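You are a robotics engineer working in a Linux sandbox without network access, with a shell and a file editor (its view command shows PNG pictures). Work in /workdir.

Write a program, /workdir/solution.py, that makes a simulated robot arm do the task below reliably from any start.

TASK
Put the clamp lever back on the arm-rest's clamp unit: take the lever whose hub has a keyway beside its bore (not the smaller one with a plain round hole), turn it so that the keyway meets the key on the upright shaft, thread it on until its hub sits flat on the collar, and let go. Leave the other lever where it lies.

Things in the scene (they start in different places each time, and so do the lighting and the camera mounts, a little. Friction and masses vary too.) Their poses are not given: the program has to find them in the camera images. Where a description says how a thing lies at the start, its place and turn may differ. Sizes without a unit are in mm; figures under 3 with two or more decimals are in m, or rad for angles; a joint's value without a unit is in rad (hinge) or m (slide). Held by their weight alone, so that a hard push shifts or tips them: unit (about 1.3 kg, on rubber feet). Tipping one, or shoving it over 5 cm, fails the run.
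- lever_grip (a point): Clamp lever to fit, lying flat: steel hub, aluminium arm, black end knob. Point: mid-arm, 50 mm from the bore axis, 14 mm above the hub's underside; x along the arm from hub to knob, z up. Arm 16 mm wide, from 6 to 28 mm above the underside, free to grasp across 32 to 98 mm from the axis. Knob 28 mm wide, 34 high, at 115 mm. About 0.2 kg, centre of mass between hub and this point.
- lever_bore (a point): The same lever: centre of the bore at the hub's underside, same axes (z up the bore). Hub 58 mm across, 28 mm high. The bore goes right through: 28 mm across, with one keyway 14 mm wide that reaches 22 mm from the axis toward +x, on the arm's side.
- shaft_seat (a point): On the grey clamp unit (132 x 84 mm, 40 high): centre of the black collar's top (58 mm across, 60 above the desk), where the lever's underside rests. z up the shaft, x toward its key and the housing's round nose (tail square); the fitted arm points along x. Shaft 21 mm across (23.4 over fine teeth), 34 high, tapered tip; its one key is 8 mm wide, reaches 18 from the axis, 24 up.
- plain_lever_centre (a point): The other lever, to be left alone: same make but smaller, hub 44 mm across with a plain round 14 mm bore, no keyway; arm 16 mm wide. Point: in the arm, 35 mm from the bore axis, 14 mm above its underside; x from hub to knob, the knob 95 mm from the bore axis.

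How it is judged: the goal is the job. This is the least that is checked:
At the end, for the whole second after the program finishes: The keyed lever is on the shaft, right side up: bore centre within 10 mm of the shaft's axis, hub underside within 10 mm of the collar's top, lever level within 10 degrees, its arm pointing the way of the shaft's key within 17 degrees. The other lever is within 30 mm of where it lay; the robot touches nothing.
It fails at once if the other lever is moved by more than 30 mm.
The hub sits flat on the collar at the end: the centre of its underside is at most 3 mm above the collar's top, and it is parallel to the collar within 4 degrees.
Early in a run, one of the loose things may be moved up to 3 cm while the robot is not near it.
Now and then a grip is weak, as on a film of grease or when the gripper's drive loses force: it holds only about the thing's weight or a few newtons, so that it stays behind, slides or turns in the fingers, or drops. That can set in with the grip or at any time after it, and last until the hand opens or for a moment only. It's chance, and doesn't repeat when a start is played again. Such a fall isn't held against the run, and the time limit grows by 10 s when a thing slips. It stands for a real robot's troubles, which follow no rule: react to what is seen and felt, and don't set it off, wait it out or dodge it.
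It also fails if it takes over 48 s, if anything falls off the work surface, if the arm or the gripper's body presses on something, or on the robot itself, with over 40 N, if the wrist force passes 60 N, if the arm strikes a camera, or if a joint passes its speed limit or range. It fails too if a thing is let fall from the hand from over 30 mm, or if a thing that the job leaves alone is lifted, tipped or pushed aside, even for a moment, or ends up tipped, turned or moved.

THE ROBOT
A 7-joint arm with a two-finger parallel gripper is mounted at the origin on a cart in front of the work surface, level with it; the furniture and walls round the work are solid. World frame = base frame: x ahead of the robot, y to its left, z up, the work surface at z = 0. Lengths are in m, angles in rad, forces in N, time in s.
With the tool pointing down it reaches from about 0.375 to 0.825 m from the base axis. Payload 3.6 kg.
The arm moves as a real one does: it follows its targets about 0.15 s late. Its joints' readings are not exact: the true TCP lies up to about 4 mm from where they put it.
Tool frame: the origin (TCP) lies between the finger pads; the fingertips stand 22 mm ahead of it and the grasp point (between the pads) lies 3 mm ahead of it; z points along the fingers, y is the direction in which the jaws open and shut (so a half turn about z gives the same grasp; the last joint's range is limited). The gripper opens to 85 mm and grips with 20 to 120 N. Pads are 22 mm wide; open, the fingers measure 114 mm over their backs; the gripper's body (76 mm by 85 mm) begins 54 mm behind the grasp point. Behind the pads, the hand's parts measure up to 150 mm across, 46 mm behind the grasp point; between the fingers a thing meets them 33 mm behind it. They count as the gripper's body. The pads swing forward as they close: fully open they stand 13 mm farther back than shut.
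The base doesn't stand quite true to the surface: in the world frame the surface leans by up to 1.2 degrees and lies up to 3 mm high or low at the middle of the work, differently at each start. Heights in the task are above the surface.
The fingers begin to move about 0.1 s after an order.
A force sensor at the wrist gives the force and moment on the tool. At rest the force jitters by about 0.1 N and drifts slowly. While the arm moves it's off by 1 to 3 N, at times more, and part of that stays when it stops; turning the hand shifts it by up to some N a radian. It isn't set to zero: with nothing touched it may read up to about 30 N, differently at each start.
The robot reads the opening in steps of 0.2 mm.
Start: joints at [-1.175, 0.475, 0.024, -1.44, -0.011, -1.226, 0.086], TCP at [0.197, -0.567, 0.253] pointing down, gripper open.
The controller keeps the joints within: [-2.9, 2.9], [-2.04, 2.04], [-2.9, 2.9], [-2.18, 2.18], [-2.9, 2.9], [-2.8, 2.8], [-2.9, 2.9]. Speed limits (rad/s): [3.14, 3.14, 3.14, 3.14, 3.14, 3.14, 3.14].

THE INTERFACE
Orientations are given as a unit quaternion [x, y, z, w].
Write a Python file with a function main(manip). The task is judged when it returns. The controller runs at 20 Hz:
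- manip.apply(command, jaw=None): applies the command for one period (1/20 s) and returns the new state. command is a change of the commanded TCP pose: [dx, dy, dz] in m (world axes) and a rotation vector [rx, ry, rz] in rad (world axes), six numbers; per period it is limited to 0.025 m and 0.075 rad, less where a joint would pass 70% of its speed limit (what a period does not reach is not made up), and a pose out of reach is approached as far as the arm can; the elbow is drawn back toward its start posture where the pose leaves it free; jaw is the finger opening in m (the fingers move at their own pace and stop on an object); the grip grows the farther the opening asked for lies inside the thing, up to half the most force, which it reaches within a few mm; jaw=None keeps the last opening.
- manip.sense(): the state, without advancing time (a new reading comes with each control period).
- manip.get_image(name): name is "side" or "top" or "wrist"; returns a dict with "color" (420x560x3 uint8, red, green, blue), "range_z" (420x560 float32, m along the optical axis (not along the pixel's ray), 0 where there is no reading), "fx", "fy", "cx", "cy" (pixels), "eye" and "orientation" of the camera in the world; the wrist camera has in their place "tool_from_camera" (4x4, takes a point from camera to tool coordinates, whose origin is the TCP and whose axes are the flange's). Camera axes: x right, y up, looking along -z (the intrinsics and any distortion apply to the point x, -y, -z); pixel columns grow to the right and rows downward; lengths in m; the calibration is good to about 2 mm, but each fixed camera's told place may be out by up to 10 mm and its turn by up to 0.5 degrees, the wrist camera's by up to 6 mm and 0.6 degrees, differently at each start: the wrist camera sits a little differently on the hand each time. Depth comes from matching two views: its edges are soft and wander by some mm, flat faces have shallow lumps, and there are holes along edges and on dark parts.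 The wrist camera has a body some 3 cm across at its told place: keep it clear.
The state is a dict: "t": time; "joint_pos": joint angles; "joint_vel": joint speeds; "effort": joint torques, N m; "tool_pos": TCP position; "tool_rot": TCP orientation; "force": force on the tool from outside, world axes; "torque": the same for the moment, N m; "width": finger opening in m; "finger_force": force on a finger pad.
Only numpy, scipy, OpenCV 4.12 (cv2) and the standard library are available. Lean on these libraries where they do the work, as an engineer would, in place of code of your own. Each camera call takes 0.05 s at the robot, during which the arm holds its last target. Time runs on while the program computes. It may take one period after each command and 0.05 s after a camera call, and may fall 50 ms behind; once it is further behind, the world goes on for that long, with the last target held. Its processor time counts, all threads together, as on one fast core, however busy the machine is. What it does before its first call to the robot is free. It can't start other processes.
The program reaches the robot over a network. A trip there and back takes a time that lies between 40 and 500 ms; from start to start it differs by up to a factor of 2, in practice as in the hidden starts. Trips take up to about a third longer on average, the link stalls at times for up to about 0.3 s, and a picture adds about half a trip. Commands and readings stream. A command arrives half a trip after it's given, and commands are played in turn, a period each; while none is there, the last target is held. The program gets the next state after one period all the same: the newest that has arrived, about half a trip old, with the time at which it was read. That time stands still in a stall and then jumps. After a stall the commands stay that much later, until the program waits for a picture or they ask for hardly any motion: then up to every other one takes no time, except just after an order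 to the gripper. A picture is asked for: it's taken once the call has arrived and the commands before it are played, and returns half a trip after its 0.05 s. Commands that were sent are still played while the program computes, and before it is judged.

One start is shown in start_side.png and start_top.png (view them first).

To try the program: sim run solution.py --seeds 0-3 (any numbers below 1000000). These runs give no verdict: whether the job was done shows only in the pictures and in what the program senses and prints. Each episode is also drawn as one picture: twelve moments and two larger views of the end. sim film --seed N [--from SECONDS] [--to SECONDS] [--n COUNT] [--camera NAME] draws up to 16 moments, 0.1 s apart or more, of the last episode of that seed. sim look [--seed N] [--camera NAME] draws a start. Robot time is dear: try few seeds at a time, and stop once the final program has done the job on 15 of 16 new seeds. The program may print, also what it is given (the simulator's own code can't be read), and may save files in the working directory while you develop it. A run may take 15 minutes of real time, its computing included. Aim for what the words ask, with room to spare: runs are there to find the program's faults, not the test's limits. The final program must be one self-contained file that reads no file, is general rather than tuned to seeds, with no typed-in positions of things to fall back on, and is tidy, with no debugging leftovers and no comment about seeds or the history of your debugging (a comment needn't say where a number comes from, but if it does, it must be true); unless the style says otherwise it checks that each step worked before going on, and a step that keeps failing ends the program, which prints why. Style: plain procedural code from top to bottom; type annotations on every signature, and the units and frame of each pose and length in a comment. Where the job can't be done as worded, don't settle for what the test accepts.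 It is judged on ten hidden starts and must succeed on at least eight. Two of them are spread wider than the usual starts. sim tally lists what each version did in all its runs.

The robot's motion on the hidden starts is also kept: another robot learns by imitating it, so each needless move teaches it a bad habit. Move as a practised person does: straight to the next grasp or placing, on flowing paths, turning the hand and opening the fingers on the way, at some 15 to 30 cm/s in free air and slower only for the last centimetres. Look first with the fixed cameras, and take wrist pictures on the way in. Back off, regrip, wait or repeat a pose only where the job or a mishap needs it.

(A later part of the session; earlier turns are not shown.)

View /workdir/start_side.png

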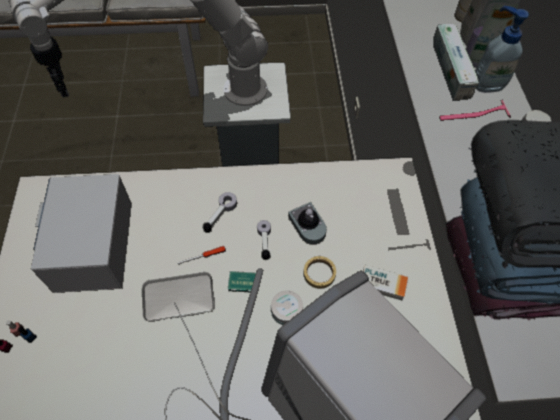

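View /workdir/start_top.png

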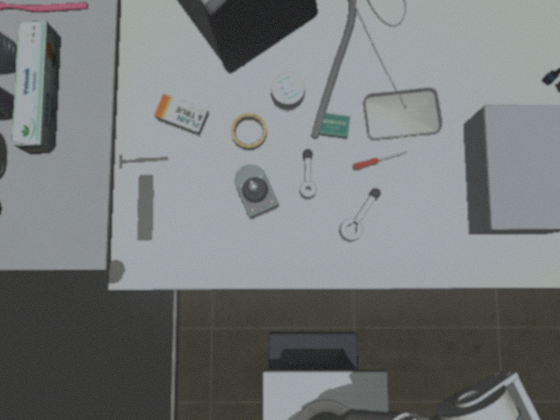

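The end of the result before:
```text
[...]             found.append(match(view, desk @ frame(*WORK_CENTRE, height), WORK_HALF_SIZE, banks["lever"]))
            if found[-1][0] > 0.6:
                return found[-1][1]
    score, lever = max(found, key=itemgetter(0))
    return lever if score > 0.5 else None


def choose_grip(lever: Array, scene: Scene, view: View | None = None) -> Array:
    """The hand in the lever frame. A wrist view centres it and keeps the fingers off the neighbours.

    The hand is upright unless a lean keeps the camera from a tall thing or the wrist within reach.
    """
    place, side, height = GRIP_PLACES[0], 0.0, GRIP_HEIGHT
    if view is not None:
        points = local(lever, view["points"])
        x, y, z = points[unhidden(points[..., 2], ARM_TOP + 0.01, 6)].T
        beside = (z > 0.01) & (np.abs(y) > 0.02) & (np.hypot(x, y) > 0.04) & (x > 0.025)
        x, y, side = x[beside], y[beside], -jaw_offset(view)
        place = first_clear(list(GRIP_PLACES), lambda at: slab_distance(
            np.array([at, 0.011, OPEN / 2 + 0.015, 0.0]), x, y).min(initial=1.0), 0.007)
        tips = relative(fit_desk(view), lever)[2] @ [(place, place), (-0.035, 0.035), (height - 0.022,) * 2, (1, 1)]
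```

```bash
cd /workdir && cat -n src.py | sed -n 1,430p
```

```bash
cd /workdir && cat -n src.py | sed -n 431,900p
```

```text
     1	"""Pick up the keyed clamp lever and thread it onto the clamp unit's shaft.
     2	
     3	Lengths are in m, angles in rad, forces in N, times in s. A pose is a 4x4 matrix, in the world
     4	frame unless its comment says otherwise. The frames used:
     5	  hand   origin at the TCP, x toward the wrist camera, y across the jaws, z up the fingers
     6	  lever  origin at the bore's centre on the hub's underside, x toward the knob, z up the bore
     7	  unit   origin on the desk under the shaft, x toward the key, z up the shaft
     8	  seat   the unit frame raised to the collar's top: the lever frame once the job is done
     9	  desk   origin on the desk under the world's, z square to the desk
    10	The lever is held with its knob under the wrist camera, so one picture shows both the lever in
    11	the fingers and the shaft, and the error in the camera's mount drops out of their difference.
    12	"""
    13	from operator import itemgetter
    14	from typing import Any, Callable
    15	
    16	import cv2
    17	import numpy as np
    18	from scipy.interpolate import BSpline
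    19	from scipy.ndimage import uniform_filter1d
    20	from scipy.optimize import least_squares
    21	from scipy.spatial.transform import Rotation
    22	from scipy.stats import theilslopes
    23	
    24	Array = np.ndarray
    25	Arm = dict[str, Any]   # manip, its newest state, the commanded hand pose
    26	View = dict[str, Any]  # one picture: world points per pixel, projection, eye, hand pose
    27	Bank = dict[str, Any]  # a part's templates, one per heading
    28	Scene = dict[str, Any]  # what is known: top view, tall points, world poses of seat and lever, grip
    29	
    30	# Parts as upright slabs with rounded corners, in the part's own frame, m:
    31	# centre x, half length, half width, corner radius, bottom, top. A slab without height is a hole.
    32	LEVER = np.array([(0.064, 0.042, 0.008, 0.000, 0.008, 0.027),      # arm
    33	                  (0.115, 0.0137, 0.0137, 0.0137, 0.015, 0.022),   # knob at its widest
    34	                  (0.115, 0.009, 0.009, 0.009, 0.022, 0.034),      # knob's crown
    35	                  (0.000, 0.029, 0.029, 0.029, 0.000, 0.028),      # hub
    36	                  (0.000, 0.014, 0.014, 0.014, 0.000, 0.000),      # bore
    37	                  (0.011, 0.011, 0.007, 0.000, 0.000, 0.000)])     # keyway
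    38	PLAIN = np.array([(0.050, 0.036, 0.008, 0.000, 0.006, 0.028),      # arm
    39	                  (0.095, 0.013, 0.013, 0.013, 0.000, 0.034),      # knob
    40	                  (0.000, 0.022, 0.022, 0.022, 0.000, 0.028),      # hub
    41	                  (0.000, 0.007, 0.007, 0.007, 0.000, 0.000)])     # bore
    42	UNIT = np.array([(-0.015, 0.045, 0.042, 0.002, 0.000, 0.035),      # housing's tail
    43	                 (0.030, 0.042, 0.042, 0.042, 0.000, 0.035),       # housing's nose
    44	                 (0.000, 0.029, 0.029, 0.029, 0.040, 0.060),       # collar
    45	                 (0.009, 0.009, 0.004, 0.000, 0.060, 0.084),       # key
    46	                 (0.000, 0.011, 0.011, 0.011, 0.060, 0.087),       # shaft
    47	                 (0.000, 0.0065, 0.0065, 0.0065, 0.087, 0.094)])   # shaft's tip
    48	# Sections by which a part is recognised, in its own frame, m: (height of the cut, top face above it).
    49	LEVER_CUTS = ((0.016, 0.028),)
    50	UNIT_CUTS = ((0.026, 0.038), (0.052, 0.060), (0.072, 0.084))
    51	ARM_TOP, KNOB_END, HUB_RADIUS = 0.028, 0.129, 0.029  # lever frame z, x and radius, m
    52	NOSE_TOP, COLLAR_TOP = 0.038, 0.060                  # unit frame z, m
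    53	KEY_TOP, SHAFT_TOP = 0.024, 0.034                    # seat frame z, m
    54	
    55	START_TCP = (0.197, -0.567, 0.253)  # where the controller's target begins, world, m
    56	SHOULDER, WRIST = 0.248, 0.295      # the shoulder's world z and the wrist's hand frame z, m
    57	ARM_SPAN = (0.425, 0.86)            # usable distance from shoulder to wrist, m
    58	TOOL_FROM_HAND = np.diag([1.0, -1.0, -1.0, 1.0])
    59	# Balls round the fingers, knuckles, body and wrist camera: hand frame x, y, z and radius, m.
    60	HAND_BALLS = np.array([(0.0, 0.02, 0.0, 0.022), (0.0, -0.02, 0.0, 0.022),
    61	                       (0.0, 0.035, 0.05, 0.035), (0.0, -0.035, 0.05, 0.035),
    62	                       (0.0, 0.0, 0.11, 0.055), (0.082, 0.017, 0.121, 0.025)])
    63	# Balls round the held lever's hub and knob, likewise.
    64	LEVER_BALLS = np.array([(-0.05, 0.0, -0.016, 0.032), (0.065, 0.0, -0.013, 0.02)])
    65	WORK_CENTRE, WORK_HALF_SIZE = (0.56, 0.0), (0.28, 0.50)  # the desk within reach, world x and y, m
    66	PERIOD = 0.05                        # s
    67	CRUISE, TURN_RATE = 0.28, 1.4        # in free air: m/s, rad/s
    68	GRIP_PLACES = (0.050, 0.058, 0.066)  # TCP along the arm, best first: lever frame x, m
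    69	GRIP_HEIGHT = 0.030                  # TCP, lever frame z, m
    70	OPEN = 0.040                         # finger opening beside the arm, m
    71	LIGHT = 0.0152                       # finger opening asked for to hold the arm lightly, m
    72	HANG = 0.130                         # the most that a slipped lever hangs below the TCP, m
    73	HOVER = 0.065                        # TCP above the grip for a close picture, m
    74	CARRY = SHAFT_TOP + 0.014            # the carried lever's underside, seat frame z, m
    75	ATTEMPTS = 6
    76	
    77	
    78	# ---------------------------------------------------------------- poses
    79	
    80	def frame(x: float = 0.0, y: float = 0.0, z: float = 0.0,
    81	          yaw: float = 0.0, pitch: float = 0.0, roll: float = 0.0) -> Array:
    82	    """The pose with this origin (m) and these z-y-x angles (rad)."""
    83	    pose = np.eye(4)
    84	    pose[:3, :3] = Rotation.from_euler("ZYX", [yaw, pitch, roll]).as_matrix()
    85	    pose[:3, 3] = x, y, z
    86	    return pose
    87	
    88	
    89	def coordinates(pose: Array) -> Array:
    90	    """x, y, z (m), yaw, pitch, roll (rad) of a pose: the reverse of frame()."""
    91	    return np.r_[pose[:3, 3], Rotation.from_matrix(pose[:3, :3]).as_euler("ZYX")]
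    92	
    93	
    94	def placed(position: Array, quaternion: Array) -> Array:
    95	    """The pose with this origin (m) and orientation."""
    96	    pose = frame(*position)
    97	    pose[:3, :3] = Rotation.from_quat(quaternion).as_matrix()
    98	    return pose
    99	
   100	
   101	def local(pose: Array, points: Array) -> Array:
   102	    """World points (m) in the frame of a pose."""
   103	    return (points - pose[:3, 3].astype(points.dtype)) @ pose[:3, :3].astype(points.dtype)
   104	
   105	
   106	def relative(base: Array, pose: Array) -> Array:
   107	    """A pose in the frame of another."""
   108	    return np.linalg.inv(base) @ pose
   109	
   110	
   111	def wrapped(angle: float) -> float:
   112	    """The same angle within -pi..pi."""
   113	    return (angle + np.pi) % (2 * np.pi) - np.pi
   114	
   115	
   116	def hand_pose(state: dict[str, Any]) -> Array:
   117	    """The hand's world pose as the joints read it."""
   118	    return placed(state["tool_pos"], state["tool_rot"]) @ TOOL_FROM_HAND
   119	
   120	
   121	# ---------------------------------------------------------------- seeing
   122	
   123	def make_view(image: dict[str, Any], camera: Array, hand: Array) -> View:
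   124	    """World points (m) for a picture taken from the world pose `camera`; small holes are filled."""
   125	    depth = image["range_z"]
   126	    weight = cv2.GaussianBlur((depth > 0).astype(np.float32), (9, 9), 1.5)
   127	    filled = cv2.GaussianBlur(depth, (9, 9), 1.5) / np.where(weight > 0.01, weight, np.nan)
   128	    depth = np.where(depth > 0, depth, filled)
   129	    row, column = np.indices(depth.shape, np.float32)
   130	    points = np.dstack([(column - image["cx"]) / image["fx"] * depth,
   131	                        (image["cy"] - row) / image["fy"] * depth, -depth]).astype(np.float32)
   132	    lens = np.array([[image["fx"], 0, -image["cx"]], [0, -image["fy"], -image["cy"]], [0, 0, -1]])
   133	    from_world = np.linalg.inv(camera)
   134	    return {"points": local(from_world, points), "projection": lens @ from_world[:3],
   135	            "eye": camera[:3, 3], "hand": hand}
   136	
   137	
   138	def work_points(view: View, stride: int) -> Array:
   139	    """Every stride-th point each way that lies over the work area and under the shelf (world, m)."""
   140	    points = view["points"][::stride, ::stride].reshape(-1, 3).astype(float)
   141	    inside = (np.abs(points[:, :2] - WORK_CENTRE) < WORK_HALF_SIZE).all(axis=1)
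   142	    return points[inside & (points[:, 2] > -0.03) & (points[:, 2] < 0.45)]
   143	
   144	
   145	def fit_desk(view: View) -> Array:
   146	    """The desk frame as this view sees it."""
   147	    points = work_points(view, 5)
   148	    points = points[points[:, 2] < 0.025]
   149	    basis = np.c_[points[:, :2], np.ones(len(points))]
   150	    miss = np.abs(points[:, 2] - np.median(points[:, 2]))
   151	    for _ in range(5):
   152	        keep = miss < 3 * np.median(miss)
   153	        plane = np.linalg.lstsq(basis[keep], points[keep, 2], rcond=None)[0]
   154	        miss = np.abs(points[:, 2] - basis @ plane)
   155	    return frame(z=plane[2], pitch=-plane[0], roll=plane[1])
   156	
   157	
   158	def on_desk(desk: Array, pose: Array) -> Array:
   159	    """A world pose laid flat on the desk."""
   160	    x, y, _, yaw, _, _ = coordinates(relative(desk, pose))
   161	    return desk @ frame(x, y, yaw=yaw)
   162	
   163	
   164	def slab_distance(slab: Array, x: Array, y: Array) -> Array:
   165	    """Distance (m) of part frame places from a slab's outline, negative inside."""
   166	    centre, half_length, half_width, radius = slab[:4]
   167	    u, v = np.abs(x - centre) - half_length + radius, np.abs(y) - half_width + radius
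   168	    return np.hypot(np.maximum(u, 0), np.maximum(v, 0)) + np.minimum(np.maximum(u, v), 0) - radius
   169	
   170	
   171	def templates(part: Array, cuts: tuple[tuple[float, float], ...], cell: float, yaws: Array) -> Bank:
   172	    """A part's sections on a grid of `cell` m: positive inside, negative in a rim round it."""
   173	    axis = np.arange(-round(0.15 / cell), round(0.15 / cell) + 1) * cell
   174	    x, y = np.meshgrid(axis, axis)
   175	    turns = []
   176	    for yaw in yaws:
   177	        along, across = x * np.cos(yaw) + y * np.sin(yaw), y * np.cos(yaw) - x * np.sin(yaw)
   178	        gaps = np.array([slab_distance(slab, along, across) for slab in part])
   179	        holes = gaps[part[:, 5] == 0].min(axis=0, initial=1.0)
   180	        sections = np.dstack([np.maximum(gaps[part[:, 5] > level].min(axis=0), -holes) for level, _ in cuts])
   181	        mask = sections[..., :1] < 0.008
   182	        left, top, width, height = cv2.boundingRect(mask.astype(np.uint8))
   183	        template = (np.clip(-2 * sections / cell, -1, 1) * mask)[top:top + height, left:left + width]
   184	        turns.append((yaw, (template / np.abs(template).sum()).astype(np.float32), axis[[left, top]]))
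   185	    return {"cuts": cuts, "cell": cell, "turns": turns, "top": part[:, 5].max()}
   186	
   187	
   188	def unhidden(heights: Array, top: float, margin: int) -> Array:
   189	    """Pixels that are `margin` pixels from holes and from anything well above a part's top (m)."""
   190	    return cv2.erode((heights < top + 0.014).astype(np.uint8), np.ones((2 * margin + 1,) * 2)) > 0
   191	
   192	
   193	def match(view: View, centre: Array, half_size: tuple[float, float], bank: Bank) -> tuple[float, Array]:
   194	    """Score (1 is perfect) and world pose of the part standing within half_size (m) of `centre`."""
   195	    cell, corner = bank["cell"], -np.array(half_size)
   196	    size = np.round(-2 * corner / cell).astype(int)
   197	    heights = local(centre, view["points"])[..., 2]
   198	    seen = unhidden(heights, bank["top"], 2)
   199	    sections = []
   200	    for level, top in bank["cuts"]:
   201	        grid = np.array([[cell, 0, corner[0]], [0, cell, corner[1]], [0, 0, top], [0, 0, 1]])
   202	        solid = np.where(heights > level, np.float32(1), np.float32(-1)) * seen
   203	        sections.append(cv2.warpPerspective(solid, view["projection"] @ centre @ grid, size,
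   204	                                            flags=cv2.INTER_LINEAR | cv2.WARP_INVERSE_MAP))
   205	    sections = np.dstack(sections)
   206	    found = []
   207	    for yaw, template, offset in bank["turns"]:
   208	        _, score, _, where = cv2.minMaxLoc(cv2.matchTemplate(sections, template, cv2.TM_CCORR))
   209	        found.append((score, *(corner + np.array(where) * cell - offset), yaw))
   210	    score, x, y, yaw = max(found)
   211	    return score, centre @ frame(x, y, yaw=yaw)
   212	
   213	
   214	def ray_gaps(part: Array, level: float, eye: Array, points: Array) -> Array:
   215	    """By how much (m) the rays from `eye` through `points` miss the part above `level`; part frame."""
   216	    slope = (points[:, :2] - eye[:2]) / (points[:, 2:] - eye[2])
   217	    gaps = []
   218	    for slab in part[part[:, 5] > level]:
   219	        drop = np.linspace(max(level, slab[4]), slab[5], 4)[:, None] - eye[2]
   220	        gaps.append(slab_distance(slab, eye[0] + slope[:, 0] * drop, eye[1] + slope[:, 1] * drop))
   221	    return np.vstack(gaps).min(axis=0)
   222	
   223	
   224	def fit_outline(view: View, part: Array, pose: Array, levels: tuple[float, ...],
   225	                start: float, may_turn: bool) -> Array | None:
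   226	    """Shift a part's world pose in its plane, and turn it if it may, until the depth contours graze it.
   227	
   228	    The contours are those at the heights `levels`, beyond x = `start` (part frame, m).
   229	    """
   230	    points, eye = local(pose, view["points"]), local(pose, view["eye"])
   231	    usable = unhidden(points[..., 2], part[:, 5].max(), 5) & (points[..., 0] > start)
   232	    cross = cv2.getStructuringElement(cv2.MORPH_CROSS, (3, 3))
   233	    contours = {}
   234	    for level in levels:
   235	        edge = cv2.morphologyEx((points[..., 2] > level).astype(np.uint8), cv2.MORPH_GRADIENT, cross)
   236	        contour = points[(edge > 0) & usable].astype(float)
   237	        contours[level] = contour[np.abs(ray_gaps(part, level, eye, contour)) < 0.006]
   238	    if min(map(len, contours.values())) < 60:
   239	        return None
   240	
   241	    def misses(change: Array) -> Array:
   242	        """`change` is x, y (m), yaw (rad) and how far (m) soft edges move the contours outward."""
   243	        shift = frame(change[0], change[1], yaw=change[2] * may_turn)
   244	        return np.concatenate([ray_gaps(part, level, local(shift, eye), local(shift, contour))
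   245	                               for level, contour in contours.items()]) - change[3]
   246	
   247	    fit = least_squares(misses, np.zeros(4), loss="cauchy", f_scale=0.001,
   248	                        x_scale=(0.001, 0.001, 0.02, 0.001), ftol=1e-3, max_nfev=15)
   249	    if np.median(np.abs(fit.fun)) > 0.0015:
   250	        return None
   251	    return pose @ frame(fit.x[0], fit.x[1], yaw=fit.x[2] * may_turn)
   252	
   253	
   254	def median_height(view: View, pose: Array, patch: tuple[float, float, float], height: float) -> float:
   255	    """Height (m) of a face expected at `height` in the frame `pose`; nan if it is not seen.
   256	
   257	    `patch` is the centre x, half length and half width (m) of the area measured.
   258	    """
   259	    x, y, z = local(pose, view["points"][::2, ::2]).reshape(-1, 3).T
   260	    face = (np.abs(x - patch[0]) < patch[1]) & (np.abs(y) < patch[2]) & (np.abs(z - height) < 0.012)
   261	    return float(np.median(z[face])) if face.sum() > 10 else np.nan
   262	
   263	
   264	def fit_lever(view: View, guess: Array, fingers: float | None = None) -> Array | None:
   265	    """The lever's world pose from the top of its arm and its outline.
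   266	
   267	    Fingers that hold it at lever frame x = `fingers` (m) fix its heading and hide its hub.
   268	    """
   269	    start = -0.04 if fingers is None else fingers + 0.02
   270	    points = local(guess, view["points"][::2, ::2]).reshape(-1, 3).astype(float)
   271	    x, y, z = points[(np.abs(points[:, 2] - ARM_TOP) < 0.016) & (np.abs(points[:, 1]) < 0.018)].T
   272	    free = (x > max(start, 0.04)) & (x < 0.11)
   273	    if free.sum() < 20:
   274	        return None
   275	    side = np.median(y[free])
   276	    middle = np.abs(y - side) < 0.003
   277	    ridge = middle & (x > 0.035) & (x < 0.095)
   278	    if ridge.sum() < 40:
   279	        return None
   280	    slope, top = theilslopes(z[ridge][::2], x[ridge][::2], method="joint")[:2]
   281	    end = KNOB_END
   282	    if fingers is not None:
   283	        end = x[middle & (x < KNOB_END + 0.03) & (z > top + slope * x - 0.005)].max() + 0.001
   284	    pose = guess @ frame(end, side, top + slope * end, pitch=-np.arctan(slope)) @ frame(-KNOB_END, 0, -ARM_TOP)
   285	    return fit_outline(view, LEVER, pose, (0.012,), start, fingers is None)
   286	
   287	
   288	def held_lever(view: View, grip: Array) -> Array | None:
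   289	    """The world pose of the lever in the fingers; `grip` is the hand in the lever frame as last known."""
   290	    guess = view["hand"] @ np.linalg.inv(grip)
   291	    x, y, z = local(guess @ frame(grip[0, 3], 0, ARM_TOP), view["points"][::2, ::2]).reshape(-1, 3).T
   292	    ahead = (np.abs(y) < 0.005) & (x > 0.012) & (np.abs(np.hypot(x, z) - 0.03) < 0.007)
   293	    if ahead.sum() < 15:
   294	        return None
   295	    swing = float(np.median(np.arctan2(z[ahead], x[ahead])))
   296	    return fit_lever(view, view["hand"] @ frame(pitch=-swing) @ np.linalg.inv(grip), grip[0, 3])
   297	
   298	
   299	def leaning(flat: Array, pitch: float, roll: float) -> Array:
   300	    """The world pose of a lever tilted from the world pose `flat`, its lowest point kept at that level."""
   301	    lowest = np.min(frame(pitch=pitch, roll=roll)[2, :2] @ [(-HUB_RADIUS, KNOB_END, 0, 0), (0, 0, HUB_RADIUS, -HUB_RADIUS)])
   302	    return flat @ frame(z=-lowest, pitch=pitch, roll=roll)
   303	
   304	
   305	def rolled(view: View, lever: Array) -> Array:
   306	    """The lever's world pose turned about its arm to match the slope of the hub's face."""
   307	    x, y, z = local(lever, view["points"][::2, ::2]).reshape(-1, 3).astype(float).T
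   308	    face = (np.abs(np.hypot(x, y) - 0.021) < 0.003) & (np.abs(z - ARM_TOP) < 0.012) & (x < 0.01)
   309	    if face.sum() < 30 or np.ptp(y[face]) < 0.02:
   310	        return lever
   311	    slope = theilslopes(z[face], y[face])[0]
   312	    return lever @ frame(z=ARM_TOP, roll=np.arctan(slope)) @ frame(z=-ARM_TOP) if abs(slope) > 0.08 else lever
   313	
   314	
   315	def find_lever(view: View, guess: Array, banks: dict[str, Bank]) -> Array | None:
   316	    """The keyed lever's world pose in a wrist view, if that and not the plain one lies near `guess`.
   317	
   318	    It may lie flat, on the desk or at the height of `guess`, or after a fall lean on something.
   319	    """
   320	    desk = fit_desk(view)
   321	    flat, height = on_desk(desk, guess), relative(desk, guess)[2, 3]
   322	    window = (0.145, 0.12)  # half size of the area searched, m
   323	    score, lever = match(view, flat @ frame(0.05, 0, height if height > 0.025 else 0.0), window, banks["lever near"])
   324	    if score < 0.62:
   325	        tilted = max((match(view, leaning(flat, pitch, roll) @ frame(0.05), window, banks["lever near"])
   326	                      for pitch in (0.0, -0.17, 0.17, -0.34, 0.34) for roll in (0.0, -0.3, 0.3)), key=itemgetter(0))
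   327	        if tilted[0] > score + 0.05:
   328	            score, lever = tilted
   329	    plain_score, _ = match(view, lever @ frame(0.05), (0.1, 0.06), banks["plain near"])
   330	    print("find", round(score, 2), round(plain_score, 2))  #DBG
   331	    lever = fit_lever(view, lever) if score > max(0.45, plain_score - 0.12) else None
   332	    return None if lever is None else rolled(view, lever)
   333	
   334	
   335	def is_upright(view: View, lever: Array) -> bool:
   336	    """Whether the hub's face is flush with the arm; upside down it stands 6 mm proud of it."""
   337	    return not median_height(view, lever, (-0.021, 0.004, 0.01), ARM_TOP) > ARM_TOP + 0.004
   338	
   339	
   340	def jaw_offset(view: View) -> float:
   341	    """Where the wrist camera, mounted a little askew, sees the middle of the open jaws: hand frame y, m."""
   342	    x, y, z = local(view["hand"], view["points"][::2, ::2]).reshape(-1, 3).T
   343	    pads = (np.abs(x) < 0.025) & (np.abs(y) < 0.04) & (np.abs(z) < 0.015)
   344	    left, right = y[pads & (y > 0)], y[pads & (y < 0)]
   345	    if min(len(left), len(right)) < 20:
   346	        return 0.0
   347	    return float(np.clip((np.percentile(left, 10) + np.percentile(right, 90)) / 2, -0.007, 0.007))
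   348	
   349	
   350	def levelled(view: View, unit: Array) -> Array:
   351	    """The unit's world pose with its height taken from the housing's nose in this view."""
   352	    nose = median_height(view, unit, (0.048, 0.008, 0.026), NOSE_TOP)
   353	    return unit @ frame(z=np.nan_to_num(nose - NOSE_TOP))
   354	
   355	
   356	def find_seat(view: View, guess: Array, banks: dict[str, Bank]) -> Array | None:
   357	    """The seat's world pose in a wrist view, near the world pose `guess`."""
   358	    score, unit = match(view, on_desk(fit_desk(view), guess), (0.135, 0.12), banks["unit near"])
   359	    if score < 0.45:
   360	        return None
   361	    unit = fit_outline(view, UNIT, levelled(view, unit), (0.02, 0.054, 0.073), -0.05, True)
   362	    return None if unit is None else unit @ frame(z=COLLAR_TOP)
   363	
   364	
   365	def seat_error(view: View, seat: Array, lever: Array) -> tuple[float, float, float, float]:
   366	    """How far the lever is from the seat: across the shaft and up it (m), in heading and in tilt (rad)."""
   367	    x, y, z, yaw, pitch, roll = coordinates(relative(levelled(view, seat @ frame(z=-COLLAR_TOP)), lever))
   368	    if np.hypot(x, y) < 0.05: print("offset", np.round([x*1e3, y*1e3, z*1e3-60, np.degrees(yaw), np.degrees(pitch)], 1))  #DBG
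   369	    return np.hypot(x, y), z - COLLAR_TOP, abs(yaw), np.hypot(pitch, roll)
   370	
   371	
   372	def is_seated(scene: Scene) -> bool:
   373	    """Whether the last wrist view shows the lever on the shaft, flat on the collar and along the key."""
   374	    across, up, turn, tilt = seat_error(scene["wrist"], scene["seat"], scene["lever"])
   375	    return across < 0.008 and abs(up) < 0.0025 and turn < 0.2 and tilt < 0.055
   376	
   377	
   378	def free_spot(view: View, lever: Array, near: Array) -> Array:
   379	    """A world pose on the desk close to the world pose `near`, with bare desk along its x axis.
   380	
   381	    `view` is the first top view and `lever` the world pose at which the keyed lever lay in it.
   382	    """
   383	    desk, cell = fit_desk(view), 0.005
   384	    x, y, _ = np.moveaxis(local(lever, view["points"]), -1, 0)
   385	    bare = np.abs(cv2.GaussianBlur(local(desk, view["points"])[..., 2], (5, 5), 0)) < 0.009
   386	    bare |= np.min([slab_distance(slab, x, y) for slab in LEVER], axis=0) < 0.012
   387	    axis = np.arange(-80, 81) * cell
   388	    x, y = np.meshgrid(axis, axis)
   389	    grid = np.array([[cell, 0, axis[0]], [0, cell, axis[0]], [0, 0, 0], [0, 0, 1]])
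   390	    behind, ahead = round(0.06 / cell), round(0.14 / cell)
   391	    spots = []
   392	    for turn in (0.0, -0.5, 0.5, -1.0, 1.0):
   393	        centre = on_desk(desk, near) @ frame(yaw=turn)
   394	        room = cv2.warpPerspective(bare.astype(np.uint8), view["projection"] @ centre @ grid, x.shape,
   395	                                   flags=cv2.INTER_NEAREST | cv2.WARP_INVERSE_MAP)
   396	        room = cv2.erode(cv2.distanceTransform(room, cv2.DIST_L2, 3) * cell, np.ones((1, behind + ahead)),
   397	                         anchor=(behind, 0), borderValue=0)
   398	        radius = np.linalg.norm(np.dstack([x + 0.04, y]) @ centre[:2, :2].T + centre[:2, 3], axis=-1)
   399	        cost = np.hypot(x, y) + 0.08 * abs(turn) + 20 * np.maximum(0.065 - room, 0) + 10.0 * (np.abs(radius - 0.61) > 0.15)
   400	        best = np.unravel_index(np.argmin(cost), cost.shape)
   401	        spots.append((cost[best], centre @ frame(x[best], y[best])))
   402	    return min(spots, key=itemgetter(0))[1]
   403	
   404	
   405	# ---------------------------------------------------------------- moving
   406	
   407	def step(arm: Arm, hand: Array, jaw: float | None = None) -> dict[str, Any]:
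   408	    """Command the hand to a nearby world pose for one period."""
   409	    turn = Rotation.from_matrix(hand[:3, :3] @ arm["target"][:3, :3].T).as_rotvec()
   410	    arm["state"] = arm["manip"].apply(np.r_[hand[:3, 3] - arm["target"][:3, 3], turn], jaw)
   411	    arm["target"] = hand
   412	    return arm["state"]
   413	
   414	
   415	def route(arm: Arm, poses: list[Array], speed: float = CRUISE) -> Array:
   416	    """Hand coordinates per period on a curve from the target, past world `poses`, to the last of them.
   417	
   418	    The hand turns the way round that keeps the last joint within its range.
   419	    """
   420	    knots = np.array([coordinates(pose) for pose in [arm["target"], *poses]])
   421	    bearing = np.arctan2(knots[:, 1], knots[:, 0])
   422	    twist = wrapped(knots[:, 3] - bearing)
   423	    wound = -arm["state"]["joint_pos"][6]
   424	    twist[0] = wound + wrapped(twist[0] - wound)
   425	    for i in range(1, len(twist)):
   426	        if abs(wrapped(twist[i] - twist[i - 1])) < 0.5:
   427	            twist[i] = twist[i - 1] + wrapped(twist[i] - twist[i - 1])
   428	    knots[:, 3] = bearing + twist
   429	    degree = min(2, len(poses))
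   430	    spans = np.r_[np.zeros(degree), np.linspace(0, 1, len(knots) - degree + 1), np.ones(degree)]
```

```text
   431	    curve = BSpline(spans, knots, degree)(np.linspace(0, 1, 200))
   432	    moves = np.diff(curve, axis=0)
   433	    times = np.r_[0, np.cumsum(np.maximum(np.linalg.norm(moves[:, :3], axis=1) / speed,
   434	                                          np.linalg.norm(moves[:, 3:], axis=1) / TURN_RATE))]
   435	    ticks = np.linspace(0, times[-1], int(times[-1] / PERIOD) + 2)
   436	    path = np.column_stack([np.interp(ticks, times, column) for column in curve.T])
   437	    return uniform_filter1d(np.pad(path, ((2, 3), (0, 0)), "edge"), 7, axis=0, mode="nearest")
   438	
   439	
   440	def follow(arm: Arm, path: Array, jaw: float | None = None,
   441	           stop: Callable[[dict[str, Any]], bool] | None = None) -> bool:
   442	    """Play a route; False if `stop` held for a state on the way."""
   443	    for place in path:
   444	        state = step(arm, frame(*place), jaw)
   445	        if stop is not None and stop(state):
   446	            return False
   447	    return True
   448	
   449	
   450	def settle(arm: Arm) -> None:
   451	    """Let the arm catch up with its target; if it cannot, go on from where it is."""
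   452	    for _ in range(20):
   453	        lag = coordinates(relative(arm["target"], hand_pose(arm["state"])))
   454	        if np.linalg.norm(lag[:3]) < 0.007 and np.linalg.norm(lag[3:]) < 0.03:
   455	            return
   456	        step(arm, arm["target"])
   457	    arm["target"] = hand_pose(arm["state"])
   458	
   459	
   460	def look(arm: Arm, name: str) -> View:
   461	    """Take a picture with a camera."""
   462	    if name == "wrist":
   463	        settle(arm)
   464	    before = hand_pose(arm["state"])
   465	    image = arm["manip"].get_image(name)
   466	    arm["state"] = arm["manip"].sense()
   467	    hand = hand_pose(arm["state"])
   468	    if name != "wrist":
   469	        return make_view(image, placed(image["eye"], image["orientation"]), hand)
   470	    hand = hand @ frame(*(0.2 * coordinates(relative(hand, before))))  # the picture is older than the state
   471	    return make_view(image, hand @ TOOL_FROM_HAND @ image["tool_from_camera"], hand)
   472	
   473	
   474	def clearance(hands: list[Array], balls: Array, tall: Array) -> float:
   475	    """Least gap (m) between balls on the hand at these world poses and things under the world points `tall`."""
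   476	    centres = np.array([balls[:, :3] @ hand[:3, :3].T + hand[:3, 3] for hand in hands])
   477	    offsets = centres[:, :, None] - tall
   478	    offsets[..., 2] = np.maximum(offsets[..., 2], 0)
   479	    return np.min(np.linalg.norm(offsets, axis=-1) - balls[:, 3:], initial=1.0)
   480	
   481	
   482	def reach_margin(hand: Array) -> float:
   483	    """How far (m) the wrist is inside the arm's span with the hand at this world pose."""
   484	    span = np.linalg.norm(hand[:3, 3] + WRIST * hand[:3, 2] - (0, 0, SHOULDER))
   485	    return min(span - ARM_SPAN[0], ARM_SPAN[1] - span)
   486	
   487	
   488	def first_clear(options: list[Any], gap: Callable[[Any], float], enough: float) -> Any:
   489	    """The first option whose gap (m) is enough, or else the one with the widest."""
   490	    return max(options, key=lambda option: min(gap(option), enough))
   491	
   492	
   493	def clear_route(arm: Arm, options: list[list[Array]], balls: Array, tall: Array, enough: float) -> Array:
   494	    """The first of the routes past these lists of world poses that keeps `enough` (m) from tall things."""
   495	    return first_clear([route(arm, poses) for poses in options],
   496	                       lambda path: clearance([frame(*place) for place in path[::2]], balls, tall), enough)
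   497	
   498	
   499	def pushed(arm: Arm, limit: float) -> Callable[[dict[str, Any]], bool]:
   500	    """A test for an upward force of `limit` N more than there is now."""
   501	    rest = arm["state"]["force"][2]
   502	    return lambda state: state["force"][2] - rest > limit
   503	
   504	
   505	def is_empty(state: dict[str, Any]) -> bool:
   506	    """Whether fingers that were told to close press on nothing, or on less than the lever's arm."""
   507	    return state["width"] < 0.010 or state["finger_force"] < 0.5
   508	
   509	
   510	def is_firm(state: dict[str, Any]) -> bool:
   511	    """Whether the fingers press fully on something as wide as the lever's arm."""
   512	    return 0.010 < state["width"] < 0.019 and state["finger_force"] > 45.0
   513	
   514	
   515	def slipping(arm: Arm, lift: float = -np.inf) -> Callable[[dict[str, Any]], bool]:
   516	    """A test for the grip slackening, or for the step in finger force when the lever moves in it.
   517	
   518	    The force also steps as the lever leaves the desk, so steps count once the TCP has risen by `lift` (m).
   519	    """
   520	    steady, airborne = arm["state"]["finger_force"], arm["target"][2, 3] + lift
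   521	
   522	    def test(state: dict[str, Any]) -> bool:
   523	        nonlocal steady, airborne
   524	        if state["tool_pos"][2] < airborne:
   525	            steady = state["finger_force"]
   526	        else:
   527	            airborne = -np.inf
   528	        return not is_firm(state) or abs(state["finger_force"] - steady) > 1.2
   529	
   530	    return test
   531	
   532	
   533	# ---------------------------------------------------------------- the steps of the job
   534	
   535	def survey(arm: Arm, banks: dict[str, Bank]) -> Scene:
   536	    """Find the keyed lever, the unit and whatever stands tall with the top camera."""
   537	    view = look(arm, "top")
   538	    area = fit_desk(view) @ frame(*WORK_CENTRE)
   539	    unit_score, unit = match(view, area, WORK_HALF_SIZE, banks["unit"])
   540	    lever_score, lever = match(view, area, WORK_HALF_SIZE, banks["lever"])
   541	    print("far", round(unit_score, 2), round(lever_score, 2), coordinates(unit).round(3)[[0, 1, 3]], coordinates(lever).round(3)[[0, 1, 3]])  #DBG
   542	    points = work_points(view, 4)
   543	    return {"view": view, "first lever": lever, "tall": points[points[:, 2] > 0.07], "grip": None,
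   544	            "seat": unit @ frame(z=COLLAR_TOP) if unit_score > 0.6 else None,
   545	            "lever": lever if lever_score > 0.56 else None}
   546	
   547	
   548	def search(arm: Arm, wrist: View, banks: dict[str, Bank]) -> Array | None:
   549	    """The world pose of a lever gone astray, on the desk or the unit: in a wrist view, else in a fixed one."""
   550	    found = []
   551	    for name, heights in (("wrist", (0.0, 0.03, 0.06, 0.08)), ("top", (0.0,)), ("side", (0.0,))):
   552	        view = wrist if name == "wrist" else look(arm, name)
   553	        desk = fit_desk(view)
   554	        for height in heights:
   555	            found.append(match(view, desk @ frame(*WORK_CENTRE, height), WORK_HALF_SIZE, banks["lever"]))
   556	            print("search", name, height, round(found[-1][0], 2), coordinates(found[-1][1]).round(3))  #DBG
   557	            if found[-1][0] > 0.6:
   558	                return found[-1][1]
   559	    score, lever = max(found, key=itemgetter(0))
   560	    return lever if score > 0.5 else None
   561	
   562	
   563	def choose_grip(lever: Array, scene: Scene, view: View | None = None) -> Array:
   564	    """The hand in the lever frame. A wrist view centres it and keeps the fingers off the neighbours.
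   565	
   566	    The hand is upright unless a lean keeps the camera from a tall thing or the wrist within reach.
   567	    """
   568	    place, side, height = GRIP_PLACES[0], 0.0, GRIP_HEIGHT
   569	    if view is not None:
   570	        points = local(lever, view["points"])
   571	        x, y, z = points[unhidden(points[..., 2], ARM_TOP + 0.01, 6)].T
   572	        beside = (z > 0.01) & (np.abs(y) > 0.02) & (np.hypot(x, y) > 0.04) & (x > 0.025)
   573	        x, y, side = x[beside], y[beside], -jaw_offset(view)
   574	        place = first_clear(list(GRIP_PLACES), lambda at: slab_distance(
   575	            np.array([at, 0.011, OPEN / 2 + 0.015, 0.0]), x, y).min(initial=1.0), 0.007)
   576	        tips = relative(fit_desk(view), lever)[2] @ [(place, place), (-0.035, 0.035), (height - 0.022,) * 2, (1, 1)]
   577	        height += np.clip(0.004 - tips.min(), 0.0, 0.008)  # off the desk beside a leaning lever
   578	    grips = [frame(place, side, height, pitch=lean) for lean in (0.0, -0.15, 0.15, -0.3)]
   579	    return first_clear(grips, lambda grip: min(
   580	        clearance([lever @ grip], HAND_BALLS, scene["tall"]) - 0.015, reach_margin(lever @ grip),
   581	        reach_margin(scene["seat"] @ frame(z=CARRY) @ grip)), 0.0)
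   582	
   583	
   584	def reach(arm: Arm, hover: Array, tall: Array) -> None:
   585	    """Bring the hand to the world pose `hover` by the most direct clear curve, opening it on the way."""
   586	    rise = max(arm["target"][2, 3] - hover[2, 3], 0.0)
   587	    options = [[frame(z=share * rise) @ hover for share in shares] for shares in ((0.5, 0), (1, 0), (1, 0.9, 0))]
   588	    if rise < 0.1:  # from low down the way may lead over the unit
   589	        options.append([frame(z=0.08) @ arm["target"], frame(z=rise + 0.08) @ hover, hover])
   590	    follow(arm, clear_route(arm, options, HAND_BALLS, tall, 0.03), OPEN)
   591	
   592	
   593	def open_fingers(arm: Arm) -> None:
   594	    """Open the fingers until they are off the lever's arm."""
   595	    for _ in range(16):
   596	        if step(arm, arm["target"], OPEN)["width"] > 0.022:
   597	            return
   598	
   599	
   600	def close_fingers(arm: Arm) -> bool:
   601	    """Close the fingers; True as soon as they hold the lever's arm firmly."""
   602	    touching = 0
   603	    for _ in range(30):
   604	        state = step(arm, arm["target"], 0.0)
   605	        touching += state["width"] < 0.019
   606	        if is_firm(state) or touching > 8:
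   607	            break
   608	    return is_firm(arm["state"])
   609	
   610	
   611	def grasp(arm: Arm, hand: Array) -> bool:
   612	    """Come down to the world pose `hand` and grip, a second time if the first grip is weak."""
   613	    above = hand @ frame(z=0.7 * (arm["target"][2, 3] - hand[2, 3]))
   614	    if not follow(arm, route(arm, [above, hand], 0.12), OPEN, pushed(arm, 12.0)):
   615	        step(arm, arm["target"] @ frame(z=0.02))
   616	        return False
   617	    if close_fingers(arm) or is_empty(arm["state"]):
   618	        return is_firm(arm["state"])
   619	    open_fingers(arm)
   620	    return close_fingers(arm)
   621	
   622	
   623	def rise_to(arm: Arm, height: float, speed: float = 0.2) -> None:
   624	    """Draw the hand straight up to the world z `height` (m), if it is lower."""
   625	    rise = height - arm["target"][2, 3]
   626	    if rise > 0.005:
   627	        follow(arm, route(arm, [frame(z=rise) @ arm["target"]], speed))
   628	
   629	
   630	def locate(arm: Arm, scene: Scene, banks: dict[str, Bank]) -> str | None:
   631	    """Get the open hand over the keyed lever and measure its pose into `scene`; the trouble, if any."""
   632	    view = None
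   633	    if scene["lever"] is None:
   634	        view = look(arm, "wrist")
   635	        scene["lever"] = search(arm, view, banks)
   636	    if scene["lever"] is None:
   637	        rise_to(arm, 0.2)  # for a wider view
   638	        return "the keyed lever is nowhere to be seen"
   639	    hover = frame(z=HOVER) @ scene["lever"] @ choose_grip(scene["lever"], scene)
   640	    away = coordinates(relative(hover, arm["target"]))
   641	    if np.linalg.norm(away[:3]) > 0.03 or abs(away[3]) > 0.2:
   642	        reach(arm, hover, scene["tall"])
   643	        view = None
   644	    view = scene["wrist"] = view or look(arm, "wrist")
   645	    scene["lever"] = find_lever(view, scene["lever"], banks)
   646	    if scene["lever"] is None:
   647	        return "the wrist camera finds no keyed lever that can be gripped"
   648	    if not is_upright(view, scene["lever"]):
   649	        return "the keyed lever lies upside down"
   650	    return None
   651	
   652	
   653	def pick(arm: Arm, scene: Scene) -> str | None:
   654	    """Grip the located lever and note the grip in `scene`; the trouble, if any."""
   655	    grip = choose_grip(scene["lever"], scene, scene["wrist"])
   656	    print("near", coordinates(scene["lever"]).round(3), coordinates(grip).round(4))  #DBG
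   657	    if not grasp(arm, scene["lever"] @ grip):
   658	        open_fingers(arm)
   659	        rise_to(arm, scene["wrist"]["hand"][2, 3])
   660	        return "the fingers got no firm hold on the lever"
   661	    scene["grip"], scene["lever"] = grip, None
   662	    return None
   663	
   664	
   665	def carry(arm: Arm, scene: Scene) -> bool:
   666	    """Bring the lever beside the shaft, turned to the key, no higher than need be; False if it slips."""
   667	    seat = scene["seat"]
   668	    if np.linalg.norm(relative(seat, arm["target"] @ np.linalg.inv(scene["grip"]))[:2, 3]) < 0.05:
   669	        rise_to(arm, seat[2, 3] + CARRY + GRIP_HEIGHT, 0.12)  # straight off the shaft first
   670	    start = arm["target"]
   671	    side = 1.0 if relative(seat, start)[1, 3] > 0.03 else -1.0
   672	    back = 0.028 - 0.1 * min(coordinates(scene["grip"])[4], 0.0)  # keeps the hand from hiding the shaft, m
   673	    beside = seat @ frame(-back, side * 0.085, CARRY) @ scene["grip"]
   674	    options = []
   675	    for below in (0.025, 0.0, -0.025):  # how far under its last height the lever starts across, m
   676	        rise = max(beside[2, 3] - below - start[2, 3], 0.0)
   677	        options.append([frame(z=0.5 * rise) @ start, frame(z=rise) @ start, beside])
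   678	    tall = np.vstack([scene["tall"], seat[:3, 3] + SHAFT_TOP * seat[:3, 2]])
   679	    return follow(arm, clear_route(arm, options, LEVER_BALLS, tall, 0.015), stop=slipping(arm, 0.02))
   680	
   681	
   682	def go_to_free_spot(arm: Arm, scene: Scene) -> Array:
   683	    """Take a hanging lever over the things in its way to above bare desk; that spot's world pose."""
   684	    spot = free_spot(scene["view"], scene["first lever"], arm["target"])
   685	    print("spot", coordinates(spot).round(3))  #DBG
   686	    if np.linalg.norm((scene["seat"] - arm["target"])[:2, 3]) < 0.08:
   687	        rise_to(arm, scene["seat"][2, 3] + SHAFT_TOP + HANG - 0.02)
   688	    elif np.linalg.norm((spot - arm["target"])[:2, 3]) > 0.02:
   689	        rise_to(arm, spot[2, 3] + HANG + 0.04)
   690	    height = max(arm["target"][2, 3] - spot[2, 3], HANG)  # the TCP above the desk, m
   691	    follow(arm, route(arm, [spot @ frame(z=height), spot @ frame(z=HANG)], 0.18), stop=is_empty)
   692	    return spot
   693	
   694	
   695	def set_down(arm: Arm, scene: Scene, desk: Array) -> None:
   696	    """Lay a badly held lever on the desk and let go; one that is barely lifted goes straight back.
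   697	
   698	    Otherwise it may hang hub down by its full length. The hand lowers it in a light grip while moving
   699	    toward the knob, so that the hub trails on the desk and the lever folds flat, right side up.
   700	    """
   701	    lifted = relative(desk, arm["target"])[2, 3] > 0.08
   702	    spot = on_desk(desk, go_to_free_spot(arm, scene) if lifted else arm["target"])
   703	    ahead, height = 0.0, relative(spot, arm["target"])[2, 3]  # the TCP in the frame `spot`, m
   704	    lean = relative(spot @ frame(z=height), arm["target"])
   705	    rest = step(arm, arm["target"])["force"][2]
   706	    for _ in range(100):
   707	        push = arm["state"]["force"][2] - rest
   708	        if is_empty(arm["state"]) or height < GRIP_HEIGHT + 0.003 or (height < 0.052 and push > 5.0):
   709	            break
   710	        drop = PERIOD * np.interp(height, (0.045, 0.06), (0.025, 0.06))
   711	        ahead = min(ahead + lifted * drop * height / 0.11, 0.09)
   712	        height -= drop * np.interp(push, (6.0, 15.0), (1.0, 0.0))
   713	        step(arm, spot @ frame(ahead, 0, height) @ lean, LIGHT)
   714	    open_fingers(arm)
   715	    rise_to(arm, spot[2, 3] + GRIP_HEIGHT + HOVER)
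   716	
   717	
   718	def check_hold(arm: Arm, scene: Scene) -> str | None:
   719	    """Take a wrist view into `scene`, measure the grip in it and give up a bad one; the trouble, if any."""
   720	    settle(arm)
   721	    for _ in range(5):  # a lever that slides may yet catch on its knob
   722	        if is_empty(arm["state"]) and arm["state"]["width"] > 0.010:
   723	            step(arm, arm["target"])
   724	    if not is_empty(arm["state"]):
   725	        view = scene["wrist"] = look(arm, "wrist")
   726	    grip, scene["grip"] = scene["grip"], None
   727	    if is_empty(arm["state"]):
   728	        open_fingers(arm)
   729	        rise_to(arm, GRIP_HEIGHT + HOVER)
   730	        return "the lever slipped out of the fingers"
   731	    lever = held_lever(view, grip)
   732	    if lever is not None and is_firm(arm["state"]):
   733	        grip = relative(lever, view["hand"])
   734	        x, _, z, _, pitch, _ = coordinates(grip)
   735	        print("held", coordinates(grip).round(4))  #DBG
   736	        if 0.04 < x < 0.078 and -0.006 < z - GRIP_HEIGHT < 0.010 and -0.4 < pitch < 0.25:
   737	            scene["grip"] = grip
   738	            return None
   739	    set_down(arm, scene, fit_desk(view))
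   740	    return "the grip was weak or the lever had moved in it"
   741	
   742	
   743	def thread(arm: Arm, grip: Array, seat: Array) -> bool:
   744	    """Lower the bore over the shaft until the hub meets something; False if the lever slips first."""
   745	    height = SHAFT_TOP + 0.008  # as commanded: the hub's underside, seat frame z, m
   746	    shift = np.zeros(2)         # as commanded: the bore, seat frame x and y, m
   747	    slips = slipping(arm)
   748	    if not follow(arm, route(arm, [seat @ frame(z=CARRY) @ grip, seat @ frame(z=height) @ grip], 0.16), stop=slips):
   749	        return False
   750	    free_forces = [arm["state"]["force"]]
   751	    waited = 0
   752	    for _ in range(100):
   753	        state = arm["state"]
   754	        bore = relative(seat, hand_pose(state) @ np.linalg.inv(grip))[:3, 3]  # seat frame, m
   755	        if bore[2] > SHAFT_TOP + 0.003:
   756	            if slips(state):
   757	                break
   758	            free_forces.append(state["force"])
   759	        force = (state["force"] - np.median(free_forces[-6:], axis=0)) @ seat[:3, :3]  # seat axes, N
   760	        arm.setdefault("dbg", []).append(f"T {state['t']:.2f} h {height*1e3:.1f} bore {(bore*1e3).round(1)} shift {(shift*1e3).round(1)} F {force.round(1)} w {state['width']:.4f} {state['finger_force']:.0f}")  #DBG
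   761	        if is_empty(state) or force[2] > (4.0 if bore[2] < 0.005 else 9.0) or height < -0.007:
   762	            break
   763	        sideways = np.linalg.norm(force[:2])
   764	        if sideways > 4.0:  # yield to the shaft
   765	            shift += force[:2] / sideways * min(sideways - 4.0, 6.0) * 0.00005
   766	        if SHAFT_TOP < height < SHAFT_TOP + 0.003 and np.linalg.norm(bore[:2]) > 0.005 and waited < 40:
   767	            waited += 1  # the arm is not over the tip yet; if that lasts, steer it there
   768	            shift -= 0.1 * bore[:2] * (waited > 6)
   769	        else:
   770	            height -= PERIOD * np.interp(height, (0.0, 0.007), (0.012, 0.045))
   771	        step(arm, seat @ frame(*shift, height) @ grip)
   772	    step(arm, seat @ frame(*shift, max(height, bore[2])) @ grip)  # stop pressing
   773	    print("waited", waited, "\n".join(arm["dbg"][3::6] + arm["dbg"][-1:])); arm["dbg"] = []  #DBG
   774	    return True
   775	
   776	
   777	def find_seat_from_side(arm: Arm, scene: Scene, banks: dict[str, Bank]) -> Array:
   778	    """The seat's world pose by the side camera, or the old one if that sees no unit."""
   779	    view = look(arm, "side")
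   780	    score, unit = match(view, fit_desk(view) @ frame(*WORK_CENTRE), WORK_HALF_SIZE, banks["unit"])
   781	    print("side", score)  #DBG
   782	    return unit @ frame(z=COLLAR_TOP) if score > 0.6 else scene["seat"]
   783	
   784	
   785	def place(arm: Arm, scene: Scene, banks: dict[str, Bank]) -> str | None:
   786	    """Carry the held lever to the shaft, thread it on and let go; the trouble, if any."""
   787	    arrived = carry(arm, scene)
   788	    trouble = check_hold(arm, scene)
   789	    if trouble or not arrived:
   790	        return trouble or "the grip faltered on the way"
   791	    seat = find_seat(scene["wrist"], scene["seat"], banks)
   792	    if seat is None:
   793	        scene["seat"] = find_seat_from_side(arm, scene, banks)
   794	        return "the shaft is not in the wrist camera's view"
   795	    print("seat", coordinates(seat).round(4))  #DBG
   796	    scene["seat"] = seat
   797	
   798	    if not thread(arm, scene["grip"], seat):
   799	        return check_hold(arm, scene) or "the grip faltered beside the shaft"
   800	    view = look(arm, "wrist")
   801	    if not is_empty(arm["state"]):
   802	        lever = held_lever(view, scene["grip"])
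   803	        across, up, _, _ = (np.inf,) * 4 if lever is None else seat_error(view, seat, lever)
   804	        if across > 0.008 or up > KEY_TOP - 0.008:
   805	            rise_to(arm, seat[2, 3] + CARRY + GRIP_HEIGHT, 0.12)
   806	            return check_hold(arm, scene) or "the bore did not go over the shaft and key"
   807	    open_fingers(arm)
   808	    rise_to(arm, seat[2, 3] + GRIP_HEIGHT + HOVER)
   809	    scene["grip"], scene["lever"] = None, seat
   810	    return None
   811	
   812	
   813	def main(manip: Any) -> None:
   814	    """Do the job, going back to the step that failed after a mishap."""
   815	    cv2.setNumThreads(1)
   816	    any_way, near = np.radians(np.arange(-180, 180, 8)), np.radians(np.arange(-24, 25, 3))
   817	    banks = {"lever": templates(LEVER, LEVER_CUTS, 0.005, any_way),
   818	             "unit": templates(UNIT, UNIT_CUTS, 0.006, any_way),
   819	             "lever near": templates(LEVER, LEVER_CUTS, 0.002, near),
   820	             "plain near": templates(PLAIN, LEVER_CUTS, 0.002, near[4:-4]),
   821	             "unit near": templates(UNIT, UNIT_CUTS, 0.003, near)}
   822	    state = manip.sense()
   823	    arm = {"manip": manip, "state": state, "target": frame(*START_TCP, yaw=coordinates(hand_pose(state))[3])}
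   824	
   825	    scene = survey(arm, banks)
   826	    if scene["seat"] is None:
   827	        print("Stopped: the top camera sees no clamp unit.")
   828	        return
   829	    for attempt in range(1, ATTEMPTS + 1):
   830	        trouble = None
   831	        if scene["grip"] is None:
   832	            trouble = locate(arm, scene, banks)
   833	            if trouble is None and is_seated(scene):  # a lever that slipped over the shaft may seat itself
   834	                break
   835	            trouble = trouble or pick(arm, scene)
   836	        trouble = trouble or place(arm, scene, banks) or locate(arm, scene, banks)
   837	        if trouble is None and is_seated(scene):
   838	            break
   839	        trouble = trouble or "the hub does not sit flat on the collar"
   840	        print(f"Attempt {attempt}, at {arm['state']['t']:.1f} s: {trouble}.")
   841	    else:
   842	        print(f"Stopped after {ATTEMPTS} attempts: {trouble}.")
   843	        return
   844	    print("Done: the keyed lever sits flat on the collar.")
```

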